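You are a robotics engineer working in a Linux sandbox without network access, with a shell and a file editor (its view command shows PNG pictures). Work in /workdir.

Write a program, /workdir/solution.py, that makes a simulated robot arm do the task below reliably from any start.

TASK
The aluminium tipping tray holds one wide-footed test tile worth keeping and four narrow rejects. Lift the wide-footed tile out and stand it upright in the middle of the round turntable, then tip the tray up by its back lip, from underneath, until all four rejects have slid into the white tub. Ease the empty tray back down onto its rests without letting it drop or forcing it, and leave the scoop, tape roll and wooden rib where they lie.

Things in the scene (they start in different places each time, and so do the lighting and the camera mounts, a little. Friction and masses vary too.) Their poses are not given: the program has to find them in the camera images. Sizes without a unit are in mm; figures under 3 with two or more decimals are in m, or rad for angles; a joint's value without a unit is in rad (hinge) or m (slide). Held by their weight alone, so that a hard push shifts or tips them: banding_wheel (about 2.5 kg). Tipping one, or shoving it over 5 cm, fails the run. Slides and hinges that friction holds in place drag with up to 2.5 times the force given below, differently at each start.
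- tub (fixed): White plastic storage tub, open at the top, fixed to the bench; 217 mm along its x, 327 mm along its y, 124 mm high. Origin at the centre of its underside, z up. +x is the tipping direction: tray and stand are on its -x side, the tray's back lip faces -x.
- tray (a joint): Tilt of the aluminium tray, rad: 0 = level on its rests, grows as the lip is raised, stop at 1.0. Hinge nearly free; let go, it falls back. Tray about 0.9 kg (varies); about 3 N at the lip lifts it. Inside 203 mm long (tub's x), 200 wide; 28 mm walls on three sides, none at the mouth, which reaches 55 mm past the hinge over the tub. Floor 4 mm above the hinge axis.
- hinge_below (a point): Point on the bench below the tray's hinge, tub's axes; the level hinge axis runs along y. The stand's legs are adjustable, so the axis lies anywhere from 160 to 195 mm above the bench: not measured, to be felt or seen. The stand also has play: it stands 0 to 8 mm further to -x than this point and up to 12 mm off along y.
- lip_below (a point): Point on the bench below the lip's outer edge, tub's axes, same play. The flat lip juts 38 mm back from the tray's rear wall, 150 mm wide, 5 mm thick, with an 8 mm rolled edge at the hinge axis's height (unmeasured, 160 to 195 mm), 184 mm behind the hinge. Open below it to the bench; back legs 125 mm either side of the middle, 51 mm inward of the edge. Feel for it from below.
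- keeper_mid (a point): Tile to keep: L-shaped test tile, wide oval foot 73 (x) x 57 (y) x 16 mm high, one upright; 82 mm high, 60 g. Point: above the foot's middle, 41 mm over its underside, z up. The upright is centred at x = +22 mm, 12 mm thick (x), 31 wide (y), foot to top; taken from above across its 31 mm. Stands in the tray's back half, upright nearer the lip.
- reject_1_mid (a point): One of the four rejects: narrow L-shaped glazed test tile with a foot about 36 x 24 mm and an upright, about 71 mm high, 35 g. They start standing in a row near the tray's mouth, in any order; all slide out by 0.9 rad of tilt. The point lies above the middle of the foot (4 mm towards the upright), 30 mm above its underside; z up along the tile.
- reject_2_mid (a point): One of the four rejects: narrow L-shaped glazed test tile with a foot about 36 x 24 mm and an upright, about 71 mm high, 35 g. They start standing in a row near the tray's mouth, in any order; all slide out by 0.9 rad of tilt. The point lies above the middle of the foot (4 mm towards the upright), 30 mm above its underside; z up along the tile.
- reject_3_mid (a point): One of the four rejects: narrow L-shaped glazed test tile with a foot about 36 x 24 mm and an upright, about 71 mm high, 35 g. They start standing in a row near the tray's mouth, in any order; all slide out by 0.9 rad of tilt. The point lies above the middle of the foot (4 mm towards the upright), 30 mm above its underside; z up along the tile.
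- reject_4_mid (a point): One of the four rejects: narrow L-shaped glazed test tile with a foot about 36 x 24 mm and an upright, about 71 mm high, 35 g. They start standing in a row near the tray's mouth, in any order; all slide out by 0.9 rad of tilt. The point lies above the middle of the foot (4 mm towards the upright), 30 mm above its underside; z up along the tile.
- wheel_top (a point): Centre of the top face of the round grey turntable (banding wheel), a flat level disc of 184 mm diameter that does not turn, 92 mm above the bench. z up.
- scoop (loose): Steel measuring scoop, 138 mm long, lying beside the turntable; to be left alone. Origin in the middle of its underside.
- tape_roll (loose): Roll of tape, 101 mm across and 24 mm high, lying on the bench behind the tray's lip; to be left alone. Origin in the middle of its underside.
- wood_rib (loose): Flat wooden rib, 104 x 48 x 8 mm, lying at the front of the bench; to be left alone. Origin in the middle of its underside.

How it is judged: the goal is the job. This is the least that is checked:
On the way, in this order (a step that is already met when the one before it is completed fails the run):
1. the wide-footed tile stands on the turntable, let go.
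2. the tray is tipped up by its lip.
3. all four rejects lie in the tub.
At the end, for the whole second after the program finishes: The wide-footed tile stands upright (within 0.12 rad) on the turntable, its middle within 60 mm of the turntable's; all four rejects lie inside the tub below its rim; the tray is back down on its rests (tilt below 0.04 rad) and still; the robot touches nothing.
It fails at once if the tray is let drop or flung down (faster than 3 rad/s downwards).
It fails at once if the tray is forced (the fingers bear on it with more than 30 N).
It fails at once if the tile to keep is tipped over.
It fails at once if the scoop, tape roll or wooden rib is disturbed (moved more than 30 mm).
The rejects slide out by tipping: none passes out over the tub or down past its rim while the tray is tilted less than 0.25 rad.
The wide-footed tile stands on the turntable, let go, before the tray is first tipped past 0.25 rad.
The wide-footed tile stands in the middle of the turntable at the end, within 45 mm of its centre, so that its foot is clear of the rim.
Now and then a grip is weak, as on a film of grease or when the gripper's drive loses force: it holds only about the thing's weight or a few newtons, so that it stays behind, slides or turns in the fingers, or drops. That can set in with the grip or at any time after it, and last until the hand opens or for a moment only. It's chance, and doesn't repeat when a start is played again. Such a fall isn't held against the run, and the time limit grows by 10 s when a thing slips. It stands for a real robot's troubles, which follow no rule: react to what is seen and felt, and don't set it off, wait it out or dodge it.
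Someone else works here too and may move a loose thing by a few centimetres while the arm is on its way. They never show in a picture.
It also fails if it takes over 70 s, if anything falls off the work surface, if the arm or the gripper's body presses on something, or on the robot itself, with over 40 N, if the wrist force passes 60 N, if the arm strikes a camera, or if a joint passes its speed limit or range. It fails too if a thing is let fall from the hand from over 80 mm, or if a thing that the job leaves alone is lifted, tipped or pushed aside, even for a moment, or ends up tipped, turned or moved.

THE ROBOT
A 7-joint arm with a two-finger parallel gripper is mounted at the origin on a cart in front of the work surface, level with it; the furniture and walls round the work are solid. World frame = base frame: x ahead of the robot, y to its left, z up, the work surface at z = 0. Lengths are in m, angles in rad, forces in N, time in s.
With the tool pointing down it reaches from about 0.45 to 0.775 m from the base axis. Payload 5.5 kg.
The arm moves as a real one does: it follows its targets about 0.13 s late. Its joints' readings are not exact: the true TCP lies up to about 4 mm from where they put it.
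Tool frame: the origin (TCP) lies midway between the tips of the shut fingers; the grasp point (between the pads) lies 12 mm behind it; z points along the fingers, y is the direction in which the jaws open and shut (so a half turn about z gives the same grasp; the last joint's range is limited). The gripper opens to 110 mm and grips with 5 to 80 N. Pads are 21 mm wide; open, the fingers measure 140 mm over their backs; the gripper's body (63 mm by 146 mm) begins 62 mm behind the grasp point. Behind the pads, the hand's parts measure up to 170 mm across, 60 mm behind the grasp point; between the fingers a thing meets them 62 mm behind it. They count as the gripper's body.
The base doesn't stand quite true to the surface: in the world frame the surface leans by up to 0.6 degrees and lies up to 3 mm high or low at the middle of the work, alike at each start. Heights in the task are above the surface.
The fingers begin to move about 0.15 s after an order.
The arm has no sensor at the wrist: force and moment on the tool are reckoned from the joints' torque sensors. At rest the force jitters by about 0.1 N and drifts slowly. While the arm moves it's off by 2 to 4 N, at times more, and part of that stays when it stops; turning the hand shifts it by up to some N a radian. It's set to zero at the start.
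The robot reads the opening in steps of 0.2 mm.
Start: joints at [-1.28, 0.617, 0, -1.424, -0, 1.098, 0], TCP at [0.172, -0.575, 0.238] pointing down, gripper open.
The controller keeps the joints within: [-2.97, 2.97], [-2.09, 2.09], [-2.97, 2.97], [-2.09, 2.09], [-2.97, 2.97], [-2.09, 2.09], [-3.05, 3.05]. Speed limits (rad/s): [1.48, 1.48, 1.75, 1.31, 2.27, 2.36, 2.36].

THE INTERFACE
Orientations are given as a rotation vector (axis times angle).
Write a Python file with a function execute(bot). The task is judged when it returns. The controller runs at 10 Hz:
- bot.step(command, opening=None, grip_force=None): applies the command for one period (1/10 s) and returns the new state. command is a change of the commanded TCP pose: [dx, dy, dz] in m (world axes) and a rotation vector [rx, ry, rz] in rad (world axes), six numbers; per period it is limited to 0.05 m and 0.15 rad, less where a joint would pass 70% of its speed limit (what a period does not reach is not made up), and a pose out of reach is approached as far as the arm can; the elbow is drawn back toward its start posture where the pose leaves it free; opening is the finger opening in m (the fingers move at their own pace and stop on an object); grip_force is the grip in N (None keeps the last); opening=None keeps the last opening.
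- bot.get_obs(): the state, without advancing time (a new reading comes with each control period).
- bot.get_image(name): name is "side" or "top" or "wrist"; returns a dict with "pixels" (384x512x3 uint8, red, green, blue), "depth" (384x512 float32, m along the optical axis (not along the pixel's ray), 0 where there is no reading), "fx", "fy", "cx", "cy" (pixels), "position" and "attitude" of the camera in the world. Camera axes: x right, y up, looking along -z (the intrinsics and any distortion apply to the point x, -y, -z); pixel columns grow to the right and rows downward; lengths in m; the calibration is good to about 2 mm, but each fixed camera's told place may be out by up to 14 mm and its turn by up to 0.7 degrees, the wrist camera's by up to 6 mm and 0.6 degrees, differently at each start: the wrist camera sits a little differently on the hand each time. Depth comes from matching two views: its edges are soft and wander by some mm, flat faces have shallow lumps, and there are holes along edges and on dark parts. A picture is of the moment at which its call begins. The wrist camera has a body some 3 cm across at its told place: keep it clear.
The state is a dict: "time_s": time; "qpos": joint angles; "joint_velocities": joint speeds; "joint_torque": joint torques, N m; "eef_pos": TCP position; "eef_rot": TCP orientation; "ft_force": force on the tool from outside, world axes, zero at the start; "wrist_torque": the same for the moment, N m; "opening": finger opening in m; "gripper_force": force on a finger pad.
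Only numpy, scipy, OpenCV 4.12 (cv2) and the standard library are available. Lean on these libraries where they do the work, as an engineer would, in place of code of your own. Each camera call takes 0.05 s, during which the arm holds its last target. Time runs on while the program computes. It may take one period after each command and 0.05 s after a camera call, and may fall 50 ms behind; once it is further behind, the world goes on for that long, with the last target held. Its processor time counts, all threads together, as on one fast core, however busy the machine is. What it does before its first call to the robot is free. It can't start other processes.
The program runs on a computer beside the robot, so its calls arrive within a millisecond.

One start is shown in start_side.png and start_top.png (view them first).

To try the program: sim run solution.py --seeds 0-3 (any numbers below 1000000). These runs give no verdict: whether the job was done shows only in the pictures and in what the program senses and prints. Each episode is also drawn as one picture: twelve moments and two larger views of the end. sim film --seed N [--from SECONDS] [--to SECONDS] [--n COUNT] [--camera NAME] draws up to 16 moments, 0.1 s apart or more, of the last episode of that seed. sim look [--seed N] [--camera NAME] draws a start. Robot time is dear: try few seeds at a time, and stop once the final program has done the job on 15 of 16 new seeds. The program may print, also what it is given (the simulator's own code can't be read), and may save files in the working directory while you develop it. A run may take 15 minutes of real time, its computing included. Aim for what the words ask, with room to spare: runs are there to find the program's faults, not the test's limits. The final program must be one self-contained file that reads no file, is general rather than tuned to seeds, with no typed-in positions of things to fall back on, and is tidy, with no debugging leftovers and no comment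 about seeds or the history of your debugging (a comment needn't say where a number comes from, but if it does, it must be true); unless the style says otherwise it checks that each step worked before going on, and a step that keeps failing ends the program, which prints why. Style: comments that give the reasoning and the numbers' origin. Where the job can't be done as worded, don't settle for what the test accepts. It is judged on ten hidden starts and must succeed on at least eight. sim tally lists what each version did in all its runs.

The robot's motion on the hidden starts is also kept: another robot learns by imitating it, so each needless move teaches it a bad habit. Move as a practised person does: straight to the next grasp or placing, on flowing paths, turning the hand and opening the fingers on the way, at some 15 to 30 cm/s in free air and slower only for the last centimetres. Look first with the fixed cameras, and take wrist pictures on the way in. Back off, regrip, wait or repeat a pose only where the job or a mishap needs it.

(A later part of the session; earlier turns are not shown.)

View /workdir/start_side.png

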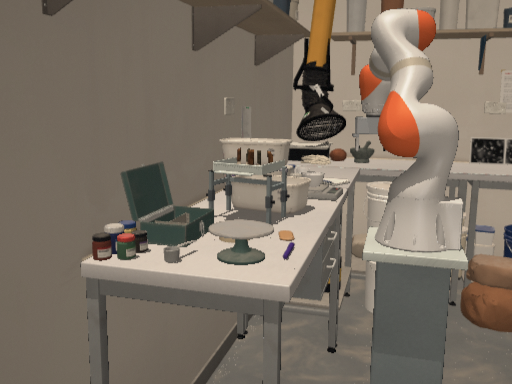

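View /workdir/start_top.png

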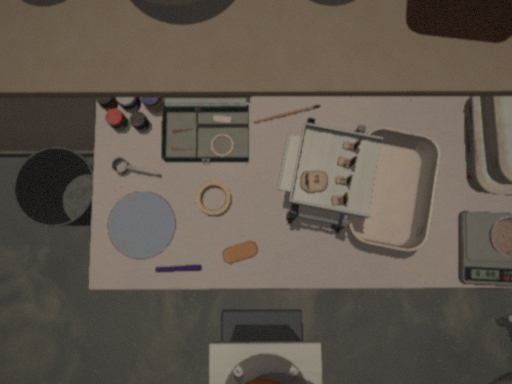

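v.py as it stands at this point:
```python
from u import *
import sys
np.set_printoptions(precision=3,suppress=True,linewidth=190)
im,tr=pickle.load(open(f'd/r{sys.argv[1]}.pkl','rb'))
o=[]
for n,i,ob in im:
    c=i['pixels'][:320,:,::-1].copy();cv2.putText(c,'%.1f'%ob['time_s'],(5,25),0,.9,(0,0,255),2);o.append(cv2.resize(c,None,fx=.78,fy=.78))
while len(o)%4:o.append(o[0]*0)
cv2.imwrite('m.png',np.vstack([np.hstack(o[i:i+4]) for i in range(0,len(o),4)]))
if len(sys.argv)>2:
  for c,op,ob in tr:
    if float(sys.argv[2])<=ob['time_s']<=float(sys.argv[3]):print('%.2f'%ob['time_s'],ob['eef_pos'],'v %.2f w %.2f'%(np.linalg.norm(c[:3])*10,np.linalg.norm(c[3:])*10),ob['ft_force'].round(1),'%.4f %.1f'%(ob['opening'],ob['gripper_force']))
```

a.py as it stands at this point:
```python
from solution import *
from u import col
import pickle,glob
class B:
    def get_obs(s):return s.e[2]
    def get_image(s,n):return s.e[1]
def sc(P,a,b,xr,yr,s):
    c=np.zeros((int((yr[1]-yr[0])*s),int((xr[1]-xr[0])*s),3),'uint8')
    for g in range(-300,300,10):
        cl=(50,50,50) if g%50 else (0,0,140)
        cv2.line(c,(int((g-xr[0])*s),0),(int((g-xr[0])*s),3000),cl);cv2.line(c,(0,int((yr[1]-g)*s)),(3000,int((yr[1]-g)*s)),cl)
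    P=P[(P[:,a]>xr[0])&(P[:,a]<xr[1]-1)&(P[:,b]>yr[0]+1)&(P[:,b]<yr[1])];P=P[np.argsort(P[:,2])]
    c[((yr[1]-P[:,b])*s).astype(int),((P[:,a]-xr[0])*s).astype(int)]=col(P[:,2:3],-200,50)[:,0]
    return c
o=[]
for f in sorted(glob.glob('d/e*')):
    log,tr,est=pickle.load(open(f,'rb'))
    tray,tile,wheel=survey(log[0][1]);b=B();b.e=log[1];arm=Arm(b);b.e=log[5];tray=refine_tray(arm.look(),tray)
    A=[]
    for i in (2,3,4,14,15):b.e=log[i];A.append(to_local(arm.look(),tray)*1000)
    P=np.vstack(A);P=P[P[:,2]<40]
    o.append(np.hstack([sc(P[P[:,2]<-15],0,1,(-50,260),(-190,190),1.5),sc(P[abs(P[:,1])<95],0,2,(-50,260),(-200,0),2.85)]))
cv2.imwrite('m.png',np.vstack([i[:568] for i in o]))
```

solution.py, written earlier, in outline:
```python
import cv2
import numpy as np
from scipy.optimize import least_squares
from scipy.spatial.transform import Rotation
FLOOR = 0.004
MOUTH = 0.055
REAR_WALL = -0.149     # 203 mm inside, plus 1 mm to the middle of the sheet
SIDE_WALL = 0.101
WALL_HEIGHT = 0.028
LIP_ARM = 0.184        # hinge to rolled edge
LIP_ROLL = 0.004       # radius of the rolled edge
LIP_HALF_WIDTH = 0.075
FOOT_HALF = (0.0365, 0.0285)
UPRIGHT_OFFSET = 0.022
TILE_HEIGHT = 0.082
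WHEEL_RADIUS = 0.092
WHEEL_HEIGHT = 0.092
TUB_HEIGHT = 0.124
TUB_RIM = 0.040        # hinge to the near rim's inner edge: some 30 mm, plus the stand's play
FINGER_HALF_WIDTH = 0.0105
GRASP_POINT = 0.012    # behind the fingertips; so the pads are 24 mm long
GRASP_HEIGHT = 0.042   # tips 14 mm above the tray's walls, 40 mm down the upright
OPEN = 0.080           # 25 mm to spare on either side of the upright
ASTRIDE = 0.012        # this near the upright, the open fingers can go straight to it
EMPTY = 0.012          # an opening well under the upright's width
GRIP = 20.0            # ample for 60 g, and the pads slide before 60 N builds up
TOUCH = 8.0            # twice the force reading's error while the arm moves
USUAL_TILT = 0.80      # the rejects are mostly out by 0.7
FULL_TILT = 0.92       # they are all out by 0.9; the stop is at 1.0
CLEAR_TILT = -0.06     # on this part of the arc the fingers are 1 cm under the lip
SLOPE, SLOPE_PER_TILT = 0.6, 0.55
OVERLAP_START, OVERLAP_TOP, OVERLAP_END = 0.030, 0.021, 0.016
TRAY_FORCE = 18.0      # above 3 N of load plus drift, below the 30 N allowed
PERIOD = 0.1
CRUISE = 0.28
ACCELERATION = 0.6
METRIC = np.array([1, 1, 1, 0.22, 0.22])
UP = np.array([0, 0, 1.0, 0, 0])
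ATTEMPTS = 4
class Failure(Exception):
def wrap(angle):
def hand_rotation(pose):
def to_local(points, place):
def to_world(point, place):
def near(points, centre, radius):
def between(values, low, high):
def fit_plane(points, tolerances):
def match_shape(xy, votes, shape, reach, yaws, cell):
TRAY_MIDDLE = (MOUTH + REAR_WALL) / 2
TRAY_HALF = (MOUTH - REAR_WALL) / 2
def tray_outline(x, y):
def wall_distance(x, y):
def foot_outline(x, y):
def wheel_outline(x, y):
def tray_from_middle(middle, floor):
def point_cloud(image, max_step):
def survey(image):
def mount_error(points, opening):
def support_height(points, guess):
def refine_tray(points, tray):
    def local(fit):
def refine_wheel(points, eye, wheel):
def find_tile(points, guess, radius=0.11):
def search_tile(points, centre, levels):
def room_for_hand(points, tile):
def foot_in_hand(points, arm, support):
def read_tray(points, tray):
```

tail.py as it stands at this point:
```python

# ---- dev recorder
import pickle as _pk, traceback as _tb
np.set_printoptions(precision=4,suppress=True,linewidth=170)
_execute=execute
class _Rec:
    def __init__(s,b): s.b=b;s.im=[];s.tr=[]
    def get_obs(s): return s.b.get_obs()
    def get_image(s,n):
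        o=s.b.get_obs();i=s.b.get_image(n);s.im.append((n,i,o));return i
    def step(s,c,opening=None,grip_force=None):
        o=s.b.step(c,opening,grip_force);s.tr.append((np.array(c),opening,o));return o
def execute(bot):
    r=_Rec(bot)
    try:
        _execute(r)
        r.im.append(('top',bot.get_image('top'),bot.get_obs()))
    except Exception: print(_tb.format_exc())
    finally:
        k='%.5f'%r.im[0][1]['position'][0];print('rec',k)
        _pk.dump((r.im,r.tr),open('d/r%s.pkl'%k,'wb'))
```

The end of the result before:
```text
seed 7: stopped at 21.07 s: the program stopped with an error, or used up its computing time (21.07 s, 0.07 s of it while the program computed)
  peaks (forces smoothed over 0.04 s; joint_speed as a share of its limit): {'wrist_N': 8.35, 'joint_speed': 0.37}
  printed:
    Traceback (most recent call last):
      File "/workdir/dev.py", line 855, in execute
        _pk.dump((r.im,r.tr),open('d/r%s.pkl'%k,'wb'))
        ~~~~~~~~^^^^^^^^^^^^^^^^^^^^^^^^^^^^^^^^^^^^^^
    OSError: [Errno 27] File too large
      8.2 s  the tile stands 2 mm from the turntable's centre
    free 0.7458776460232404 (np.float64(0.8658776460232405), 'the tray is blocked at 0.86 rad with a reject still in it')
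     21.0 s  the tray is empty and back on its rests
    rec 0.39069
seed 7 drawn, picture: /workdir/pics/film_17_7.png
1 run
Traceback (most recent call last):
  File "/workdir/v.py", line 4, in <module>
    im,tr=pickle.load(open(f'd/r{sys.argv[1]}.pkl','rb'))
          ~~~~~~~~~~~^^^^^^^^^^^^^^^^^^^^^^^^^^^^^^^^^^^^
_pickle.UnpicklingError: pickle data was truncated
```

```bash
cd /workdir; wc -l solution.py; sed -i "s/_pk.dump((r.im,r.tr)/_pk.dump((r.im[:18]+r.im[18:][-8:],r.tr)/" tail.py
cat > inj.py <<'E'
_MODE={'0.40155':'lift','0.39139':'tray','0.38481':'wheel','0.39911':'bench'}
_st=_Rec.step
def _step(s,c,opening=None,grip_force=None):
    m=_MODE.get('%.5f'%s.im[0][1]['position'][0]);o=s.b.get_obs();d=s.__dict__
    if o['gripper_force']>10 and 'z0' not in d: s.z0=o['eef_pos'][2];s.n=None
    if 'z0' in d and s.n is None:
        z=o['eef_pos'][2]-s.z0
        if (m=='lift' and z>=0) or (m=='tray' and z>.015) or (m=='wheel' and o['eef_pos'][1]>.28): s.n=4 if m=='lift' else 2;print('inject',m,o['time_s'])
    if d.get('n'): s.n-=1;opening=.034
    return _st(s,c,opening,grip_force)
_Rec.step=_step
_c=Job.carry
def _carry(s):
    if _MODE.get('%.5f'%s.arm.bot.im[0][1]['position'][0])=='bench' and not hasattr(s,'did'):
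        s.did=1;a=s.arm;p=a.pose+.065*UP;q=p.copy();q[:2]=[.47,.13];q[3]+=.5;r=q.copy();r[2]=s.wheel[2]-.092+.052
        a.move([(p,.2,.02),(q,.25,.02),(r,.15,0)]);a.release();q[1]+=.05;q[2]=.24;q[3]-=.5;a.move([(r+.1*UP,.2,.02),(q,.2,0)]);return False
    return _c(s)
Job.carry=_carry
E
cat solution.py tail.py inj.py > dev.py; sim run dev.py --seeds 0-3
```

```text
834 solution.py
seed 0: stopped at 5.78 s: the force at the wrist passed 60 N (5.78 s, 0.06 s of it while the program computed)
  peaks (forces smoothed over 0.04 s; joint_speed as a share of its limit): {'wrist_N': 60.01, 'joint_speed': 0.47}
  printed:
    inject lift 4.6083
      5.0 s  the tile is slipping; putting it back
    rec 0.40155
seed 1: ran (20.11 s, 0.06 s of it while the program computed)
  peaks (forces smoothed over 0.04 s; joint_speed as a share of its limit): {'wrist_N': 5.1, 'joint_speed': 0.39}
  printed:
    inject tray 4.8583
      5.4 s  the tile has left the fingers
      6.0 s  found the tile at [ 0.482 -0.     0.188]
     12.1 s  the tile stands 1 mm from the turntable's centre
     16.4 s  the tray is empty at 0.77 rad
     18.7 s  the tray is empty and back on its rests
    rec 0.39139
seed 2: ran (16.27 s, 0.07 s of it while the program computed)
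  peaks (forces smoothed over 0.04 s; joint_speed as a share of its limit): {'wrist_N': 33.35, 'joint_speed': 0.39}
  printed:
    inject wheel 6.8167
      7.0 s  the tile has slid 12 mm and swung -0.01 rad in the fingers; allowing for it
      7.3 s  the tile touched down early
      8.0 s  the tile stands 17 mm from the turntable's centre
     12.5 s  the tray is empty at 0.78 rad
     14.9 s  the tray is empty and back on its rests
    rec 0.38481
seed 3: ran (17.31 s, 0.06 s of it while the program computed)
  peaks (forces smoothed over 0.04 s; joint_speed as a share of its limit): {'wrist_N': 3.93, 'joint_speed': 0.32}
  printed:
    Stopped: the tile is not standing anywhere in sight; it has probably fallen over
    rec 0.39911
seed 0 drawn, picture: /workdir/pics/film_21_0.png
seed 1 drawn, picture: /workdir/pics/film_21_1.png
seed 2 drawn, picture: /workdir/pics/film_21_2.png
seed 3 drawn, picture: /workdir/pics/film_21_3.png
4 run
```

```bash
cd /workdir; python3 v.py 0.40155 4.4 6; cp m.png m0.png; echo;python3 v.py 0.38481 6.5 8; cp m.png m1.png; python3 v.py 0.39911; grep -c '^def \|^class ' solution.py; grep '^def \|^class ' solution.py | sort | uniq -d
```

View /workdir/m0.png

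View /workdir/m.png

```text
4.46 [ 0.679 -0.11   0.223] v 0.00 w 0.00 [ 6.3 -4.9 -0.7] 0.0344 0.0
4.56 [ 0.679 -0.111  0.223] v 0.00 w 0.00 [ 6.5 -5.3  1.6] 0.0262 19.9
4.71 [ 0.679 -0.111  0.223] v 0.03 w 0.00 [ 6.3 -4.9 -1.3] 0.0262 19.9
4.81 [ 0.679 -0.11   0.226] v 0.09 w 0.00 [ 5.3 -4.8 -3.1] 0.0309 0.0
4.91 [ 0.679 -0.11   0.234] v 0.15 w 0.00 [ 5.3 -4.6 -4.3] 0.0337 0.0
5.01 [ 0.679 -0.11   0.247] v 0.18 w 0.02 [ 5.2 -5.1 -3.8] 0.0340 0.0
5.16 [ 0.678 -0.108  0.265] v 0.00 w 0.00 [ 4.3 -5.4  0. ] 0.0340 0.0
5.31 [ 0.678 -0.108  0.267] v 0.01 w 0.03 [11.3 -7.4 23.2] 0.0106 22.2
5.41 [ 0.679 -0.109  0.268] v 0.00 w 0.00 [11.4 -5.2 19.3] 0.0073 23.4
5.51 [ 0.679 -0.11   0.268] v 0.00 w 0.00 [15.8 -7.5 39.8] 0.0163 20.1
5.61 [ 0.68 -0.11  0.27] v 0.00 w 0.00 [ 8.8 -2.5 58.3] 0.0527 27.3
5.71 [ 0.679 -0.109  0.269] v 0.02 w 0.00 [ 3.4  1.5 52.2] 0.0765 25.1

6.57 [0.512 0.245 0.216] v 0.27 w 0.18 [-0.4 -2.5 -1.1] 0.0262 19.9
6.67 [0.504 0.27  0.208] v 0.27 w 0.18 [-0.2 -3.3 -1. ] 0.0262 19.9
6.77 [0.496 0.294 0.2  ] v 0.27 w 0.18 [ 1.1 -3.  -1. ] 0.0262 19.9
6.92 [0.487 0.322 0.191] v 0.16 w 0.15 [-1.5 -3.3 -0.4] 0.0262 19.9
7.02 [0.486 0.335 0.185] v 0.16 w 0.10 [-0.6 -3.9  2. ] 0.0309 0.0
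7.17 [0.484 0.349 0.174] v 0.11 w 0.06 [-0.9 -2.7  2.3] 0.0339 0.0
7.27 [0.482 0.355 0.167] v 0.11 w 0.02 [-9.7  2.9 15.3] 0.0249 0.2
7.37 [0.482 0.358 0.158] v 0.00 w 0.00 [-2.5  5.3 13.3] 0.0251 20.1
7.47 [0.482 0.359 0.155] v 0.00 w 0.00 [-0.5 -0.4 -0.2] 0.0340 0.1
7.57 [0.482 0.359 0.155] v 0.00 w 0.00 [-1.4 -0.8  0.7] 0.0684 0.0
7.67 [0.482 0.359 0.155] v 0.03 w 0.00 [-1.  -0.9 -0.8] 0.0787 0.0
7.77 [0.482 0.359 0.158] v 0.09 w 0.00 [-1.6 -1.  -2.5] 0.0798 0.0
7.87 [0.482 0.359 0.166] v 0.15 w 0.00 [-0.3 -2.1 -3.4] 0.0800 0.0
7.97 [0.482 0.359 0.179] v 0.18 w 0.02 [ 0.  -2.1 -2.5] 0.0800 0.0
29
```

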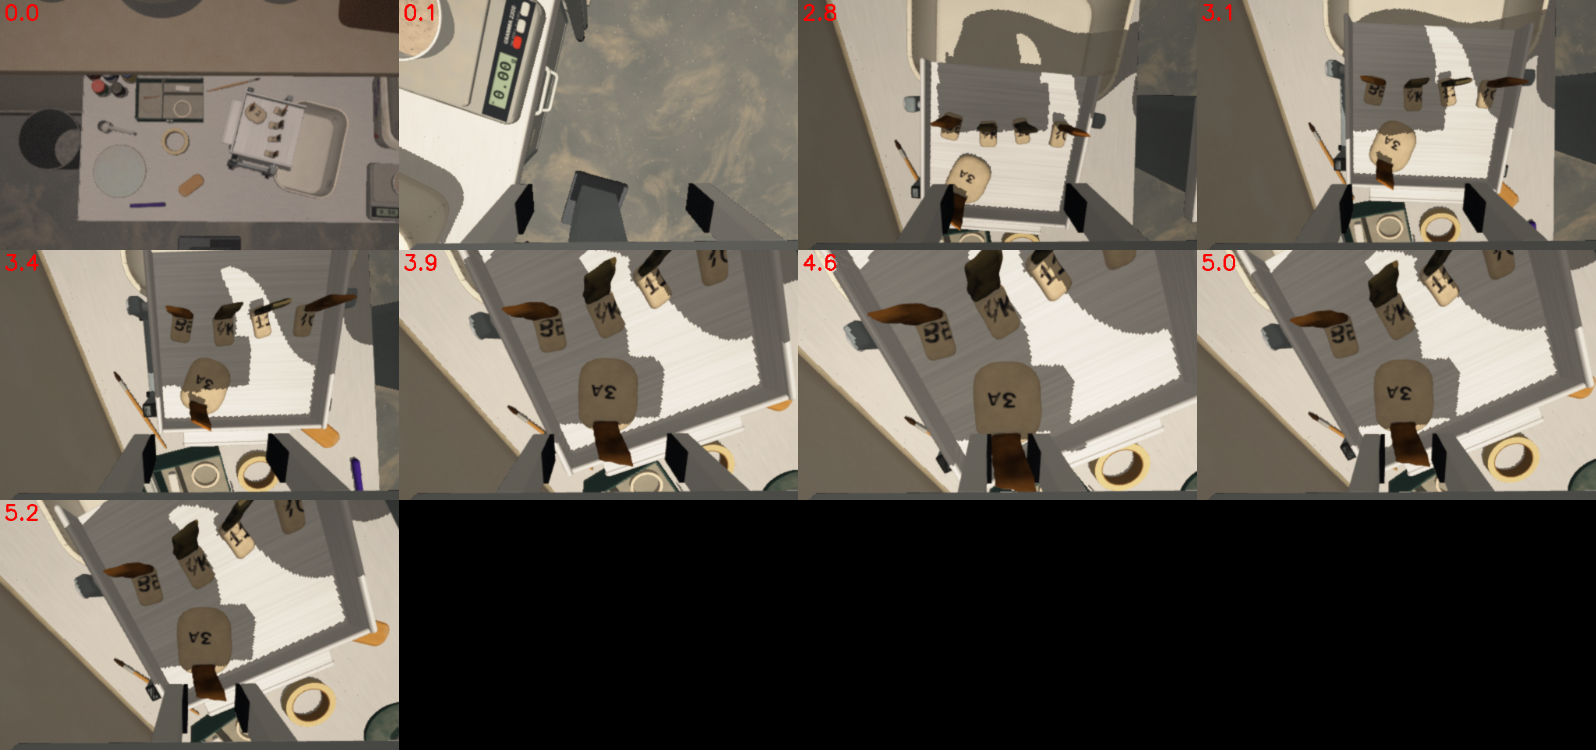

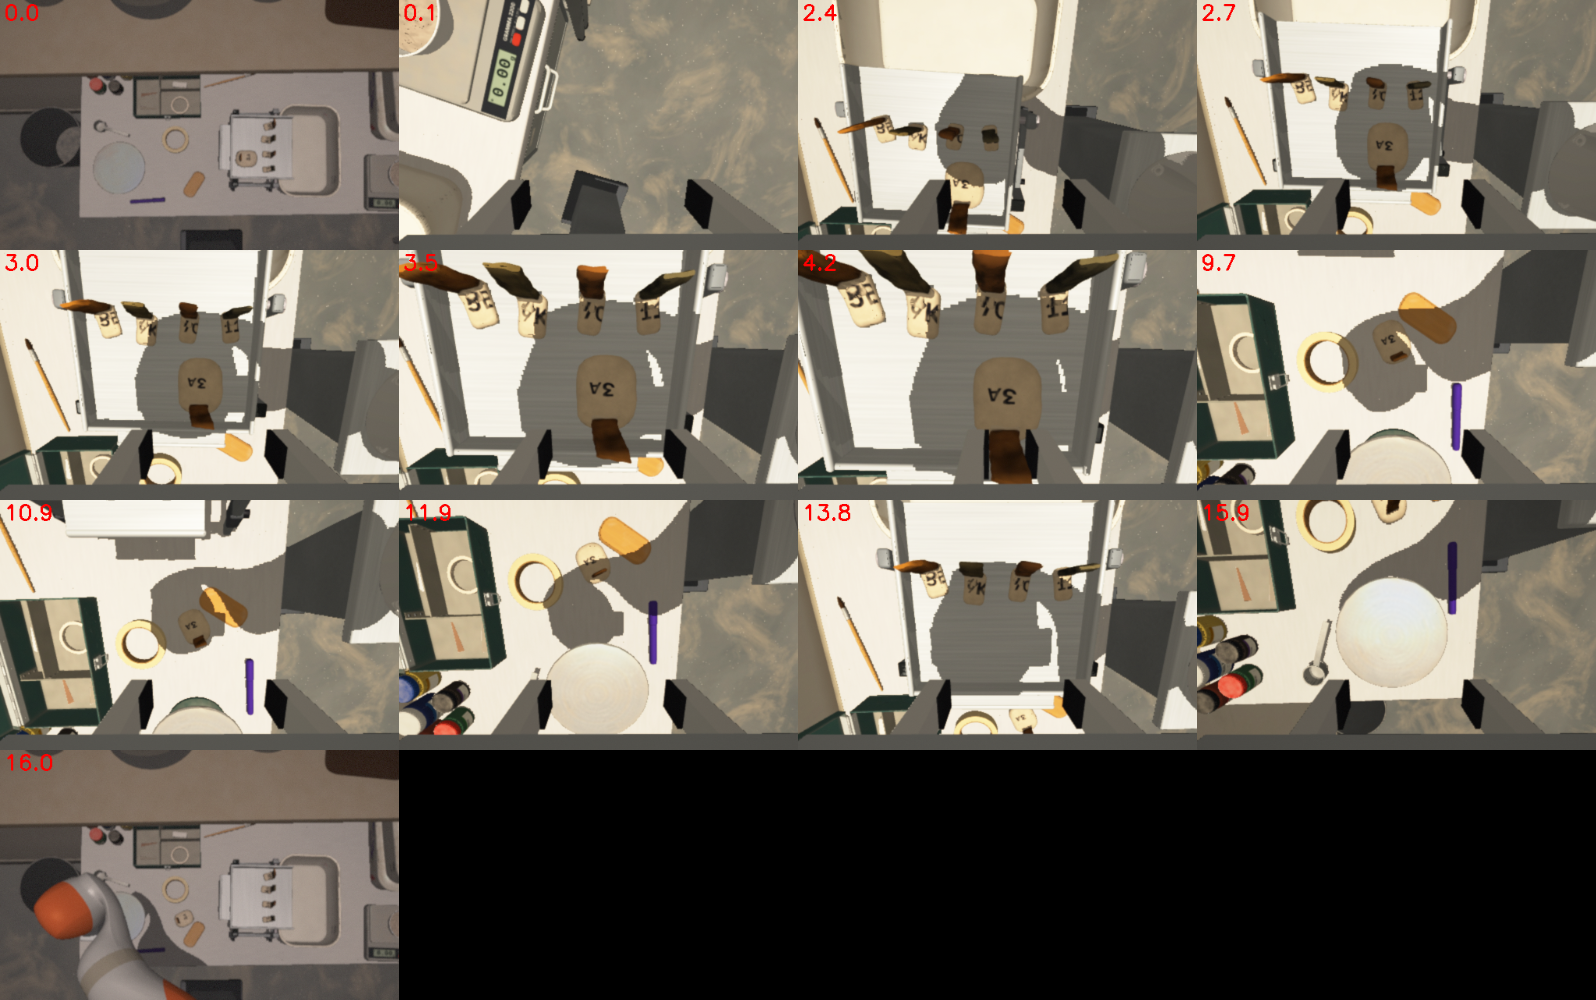

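```bash
cd /workdir; cat > a.py <<'E'
from solution import *
import pickle,glob
np.set_printoptions(precision=4,suppress=True)
class B:
    def get_obs(s):return s.e[2]
    def get_image(s,n):return s.e[1]
log,tr=pickle.load(open('d/r0.39911.pkl','rb'))
b=B();b.e=log[1];arm=Arm(b)
for e in log[7:12]:
    b.e=e;P=arm.look();g=np.array([.47,.13,-.007,0])
    Q=near(P,g,.09);s=support_height(Q,-.007)
    if s is None: print('nos');continue
    h=Q[:,2]-s
    low=Q[between(h,-.004,.018)]
    print(e[2]['eef_pos'],s,'face',(between(h,.036,.072)&(np.hypot(*(Q[:,:2]-g[:2]).T)<.03)).sum(),(h>.072).sum(),find_tile(P,g,.075),
      [match_shape(low[:,:2],np.where(low[:,2]-s>t,1.,-1),foot_outline,.04,np.arange(0,3.14,.2),.003) for t in(.005,.0095)])
    R=near(P,np.array([.42,.07]),.012);print('rib',np.percentile(R[:,2]-s,[10,50,90]) if len(R) else 0)
E
python3 a.py
```

```text
[0.47   0.18   0.2399] -0.005557785917843594 face 3 30 None [(array([0.4756, 0.1114, 2.    ]), 0.7664785981178284), (array([0.4786, 0.1114, 2.2   ]), 0.5917226672172546)]
rib [0.0079 0.0089 0.0099]
[0.4678 0.1131 0.2953] -0.005179187644753136 face 42 16 None [(array([0.4757, 0.1115, 2.2   ]), 0.8065979480743408), (array([0.4757, 0.1145, 2.2   ]), 0.6342757940292358)]
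rib [0.0075 0.0086 0.0098]
[0.4721 0.2333 0.2952] -0.005737578270290043 face 0 9 None [(array([0.4782, 0.1112, 2.    ]), 0.8344247341156006), (array([0.4782, 0.1112, 2.2   ]), 0.6085688471794128)]
rib [0.0075 0.0089 0.0099]
[ 0.5319 -0.0993  0.2952] -0.0032011498980839452 face 0 0 None [(array([0.4784, 0.1122, 2.    ]), 0.6733836531639099), (array([0.4784, 0.1032, 1.8   ]), 0.5401186943054199)]
rib 0
[0.4705 0.3375 0.2952] -0.005982179460004381 face 78 3 None [(array([0.4755, 0.1089, 1.8   ]), 0.30578774213790894), (array([0.4755, 0.1059, 1.8   ]), 0.2277817726135254)]
rib 0
```

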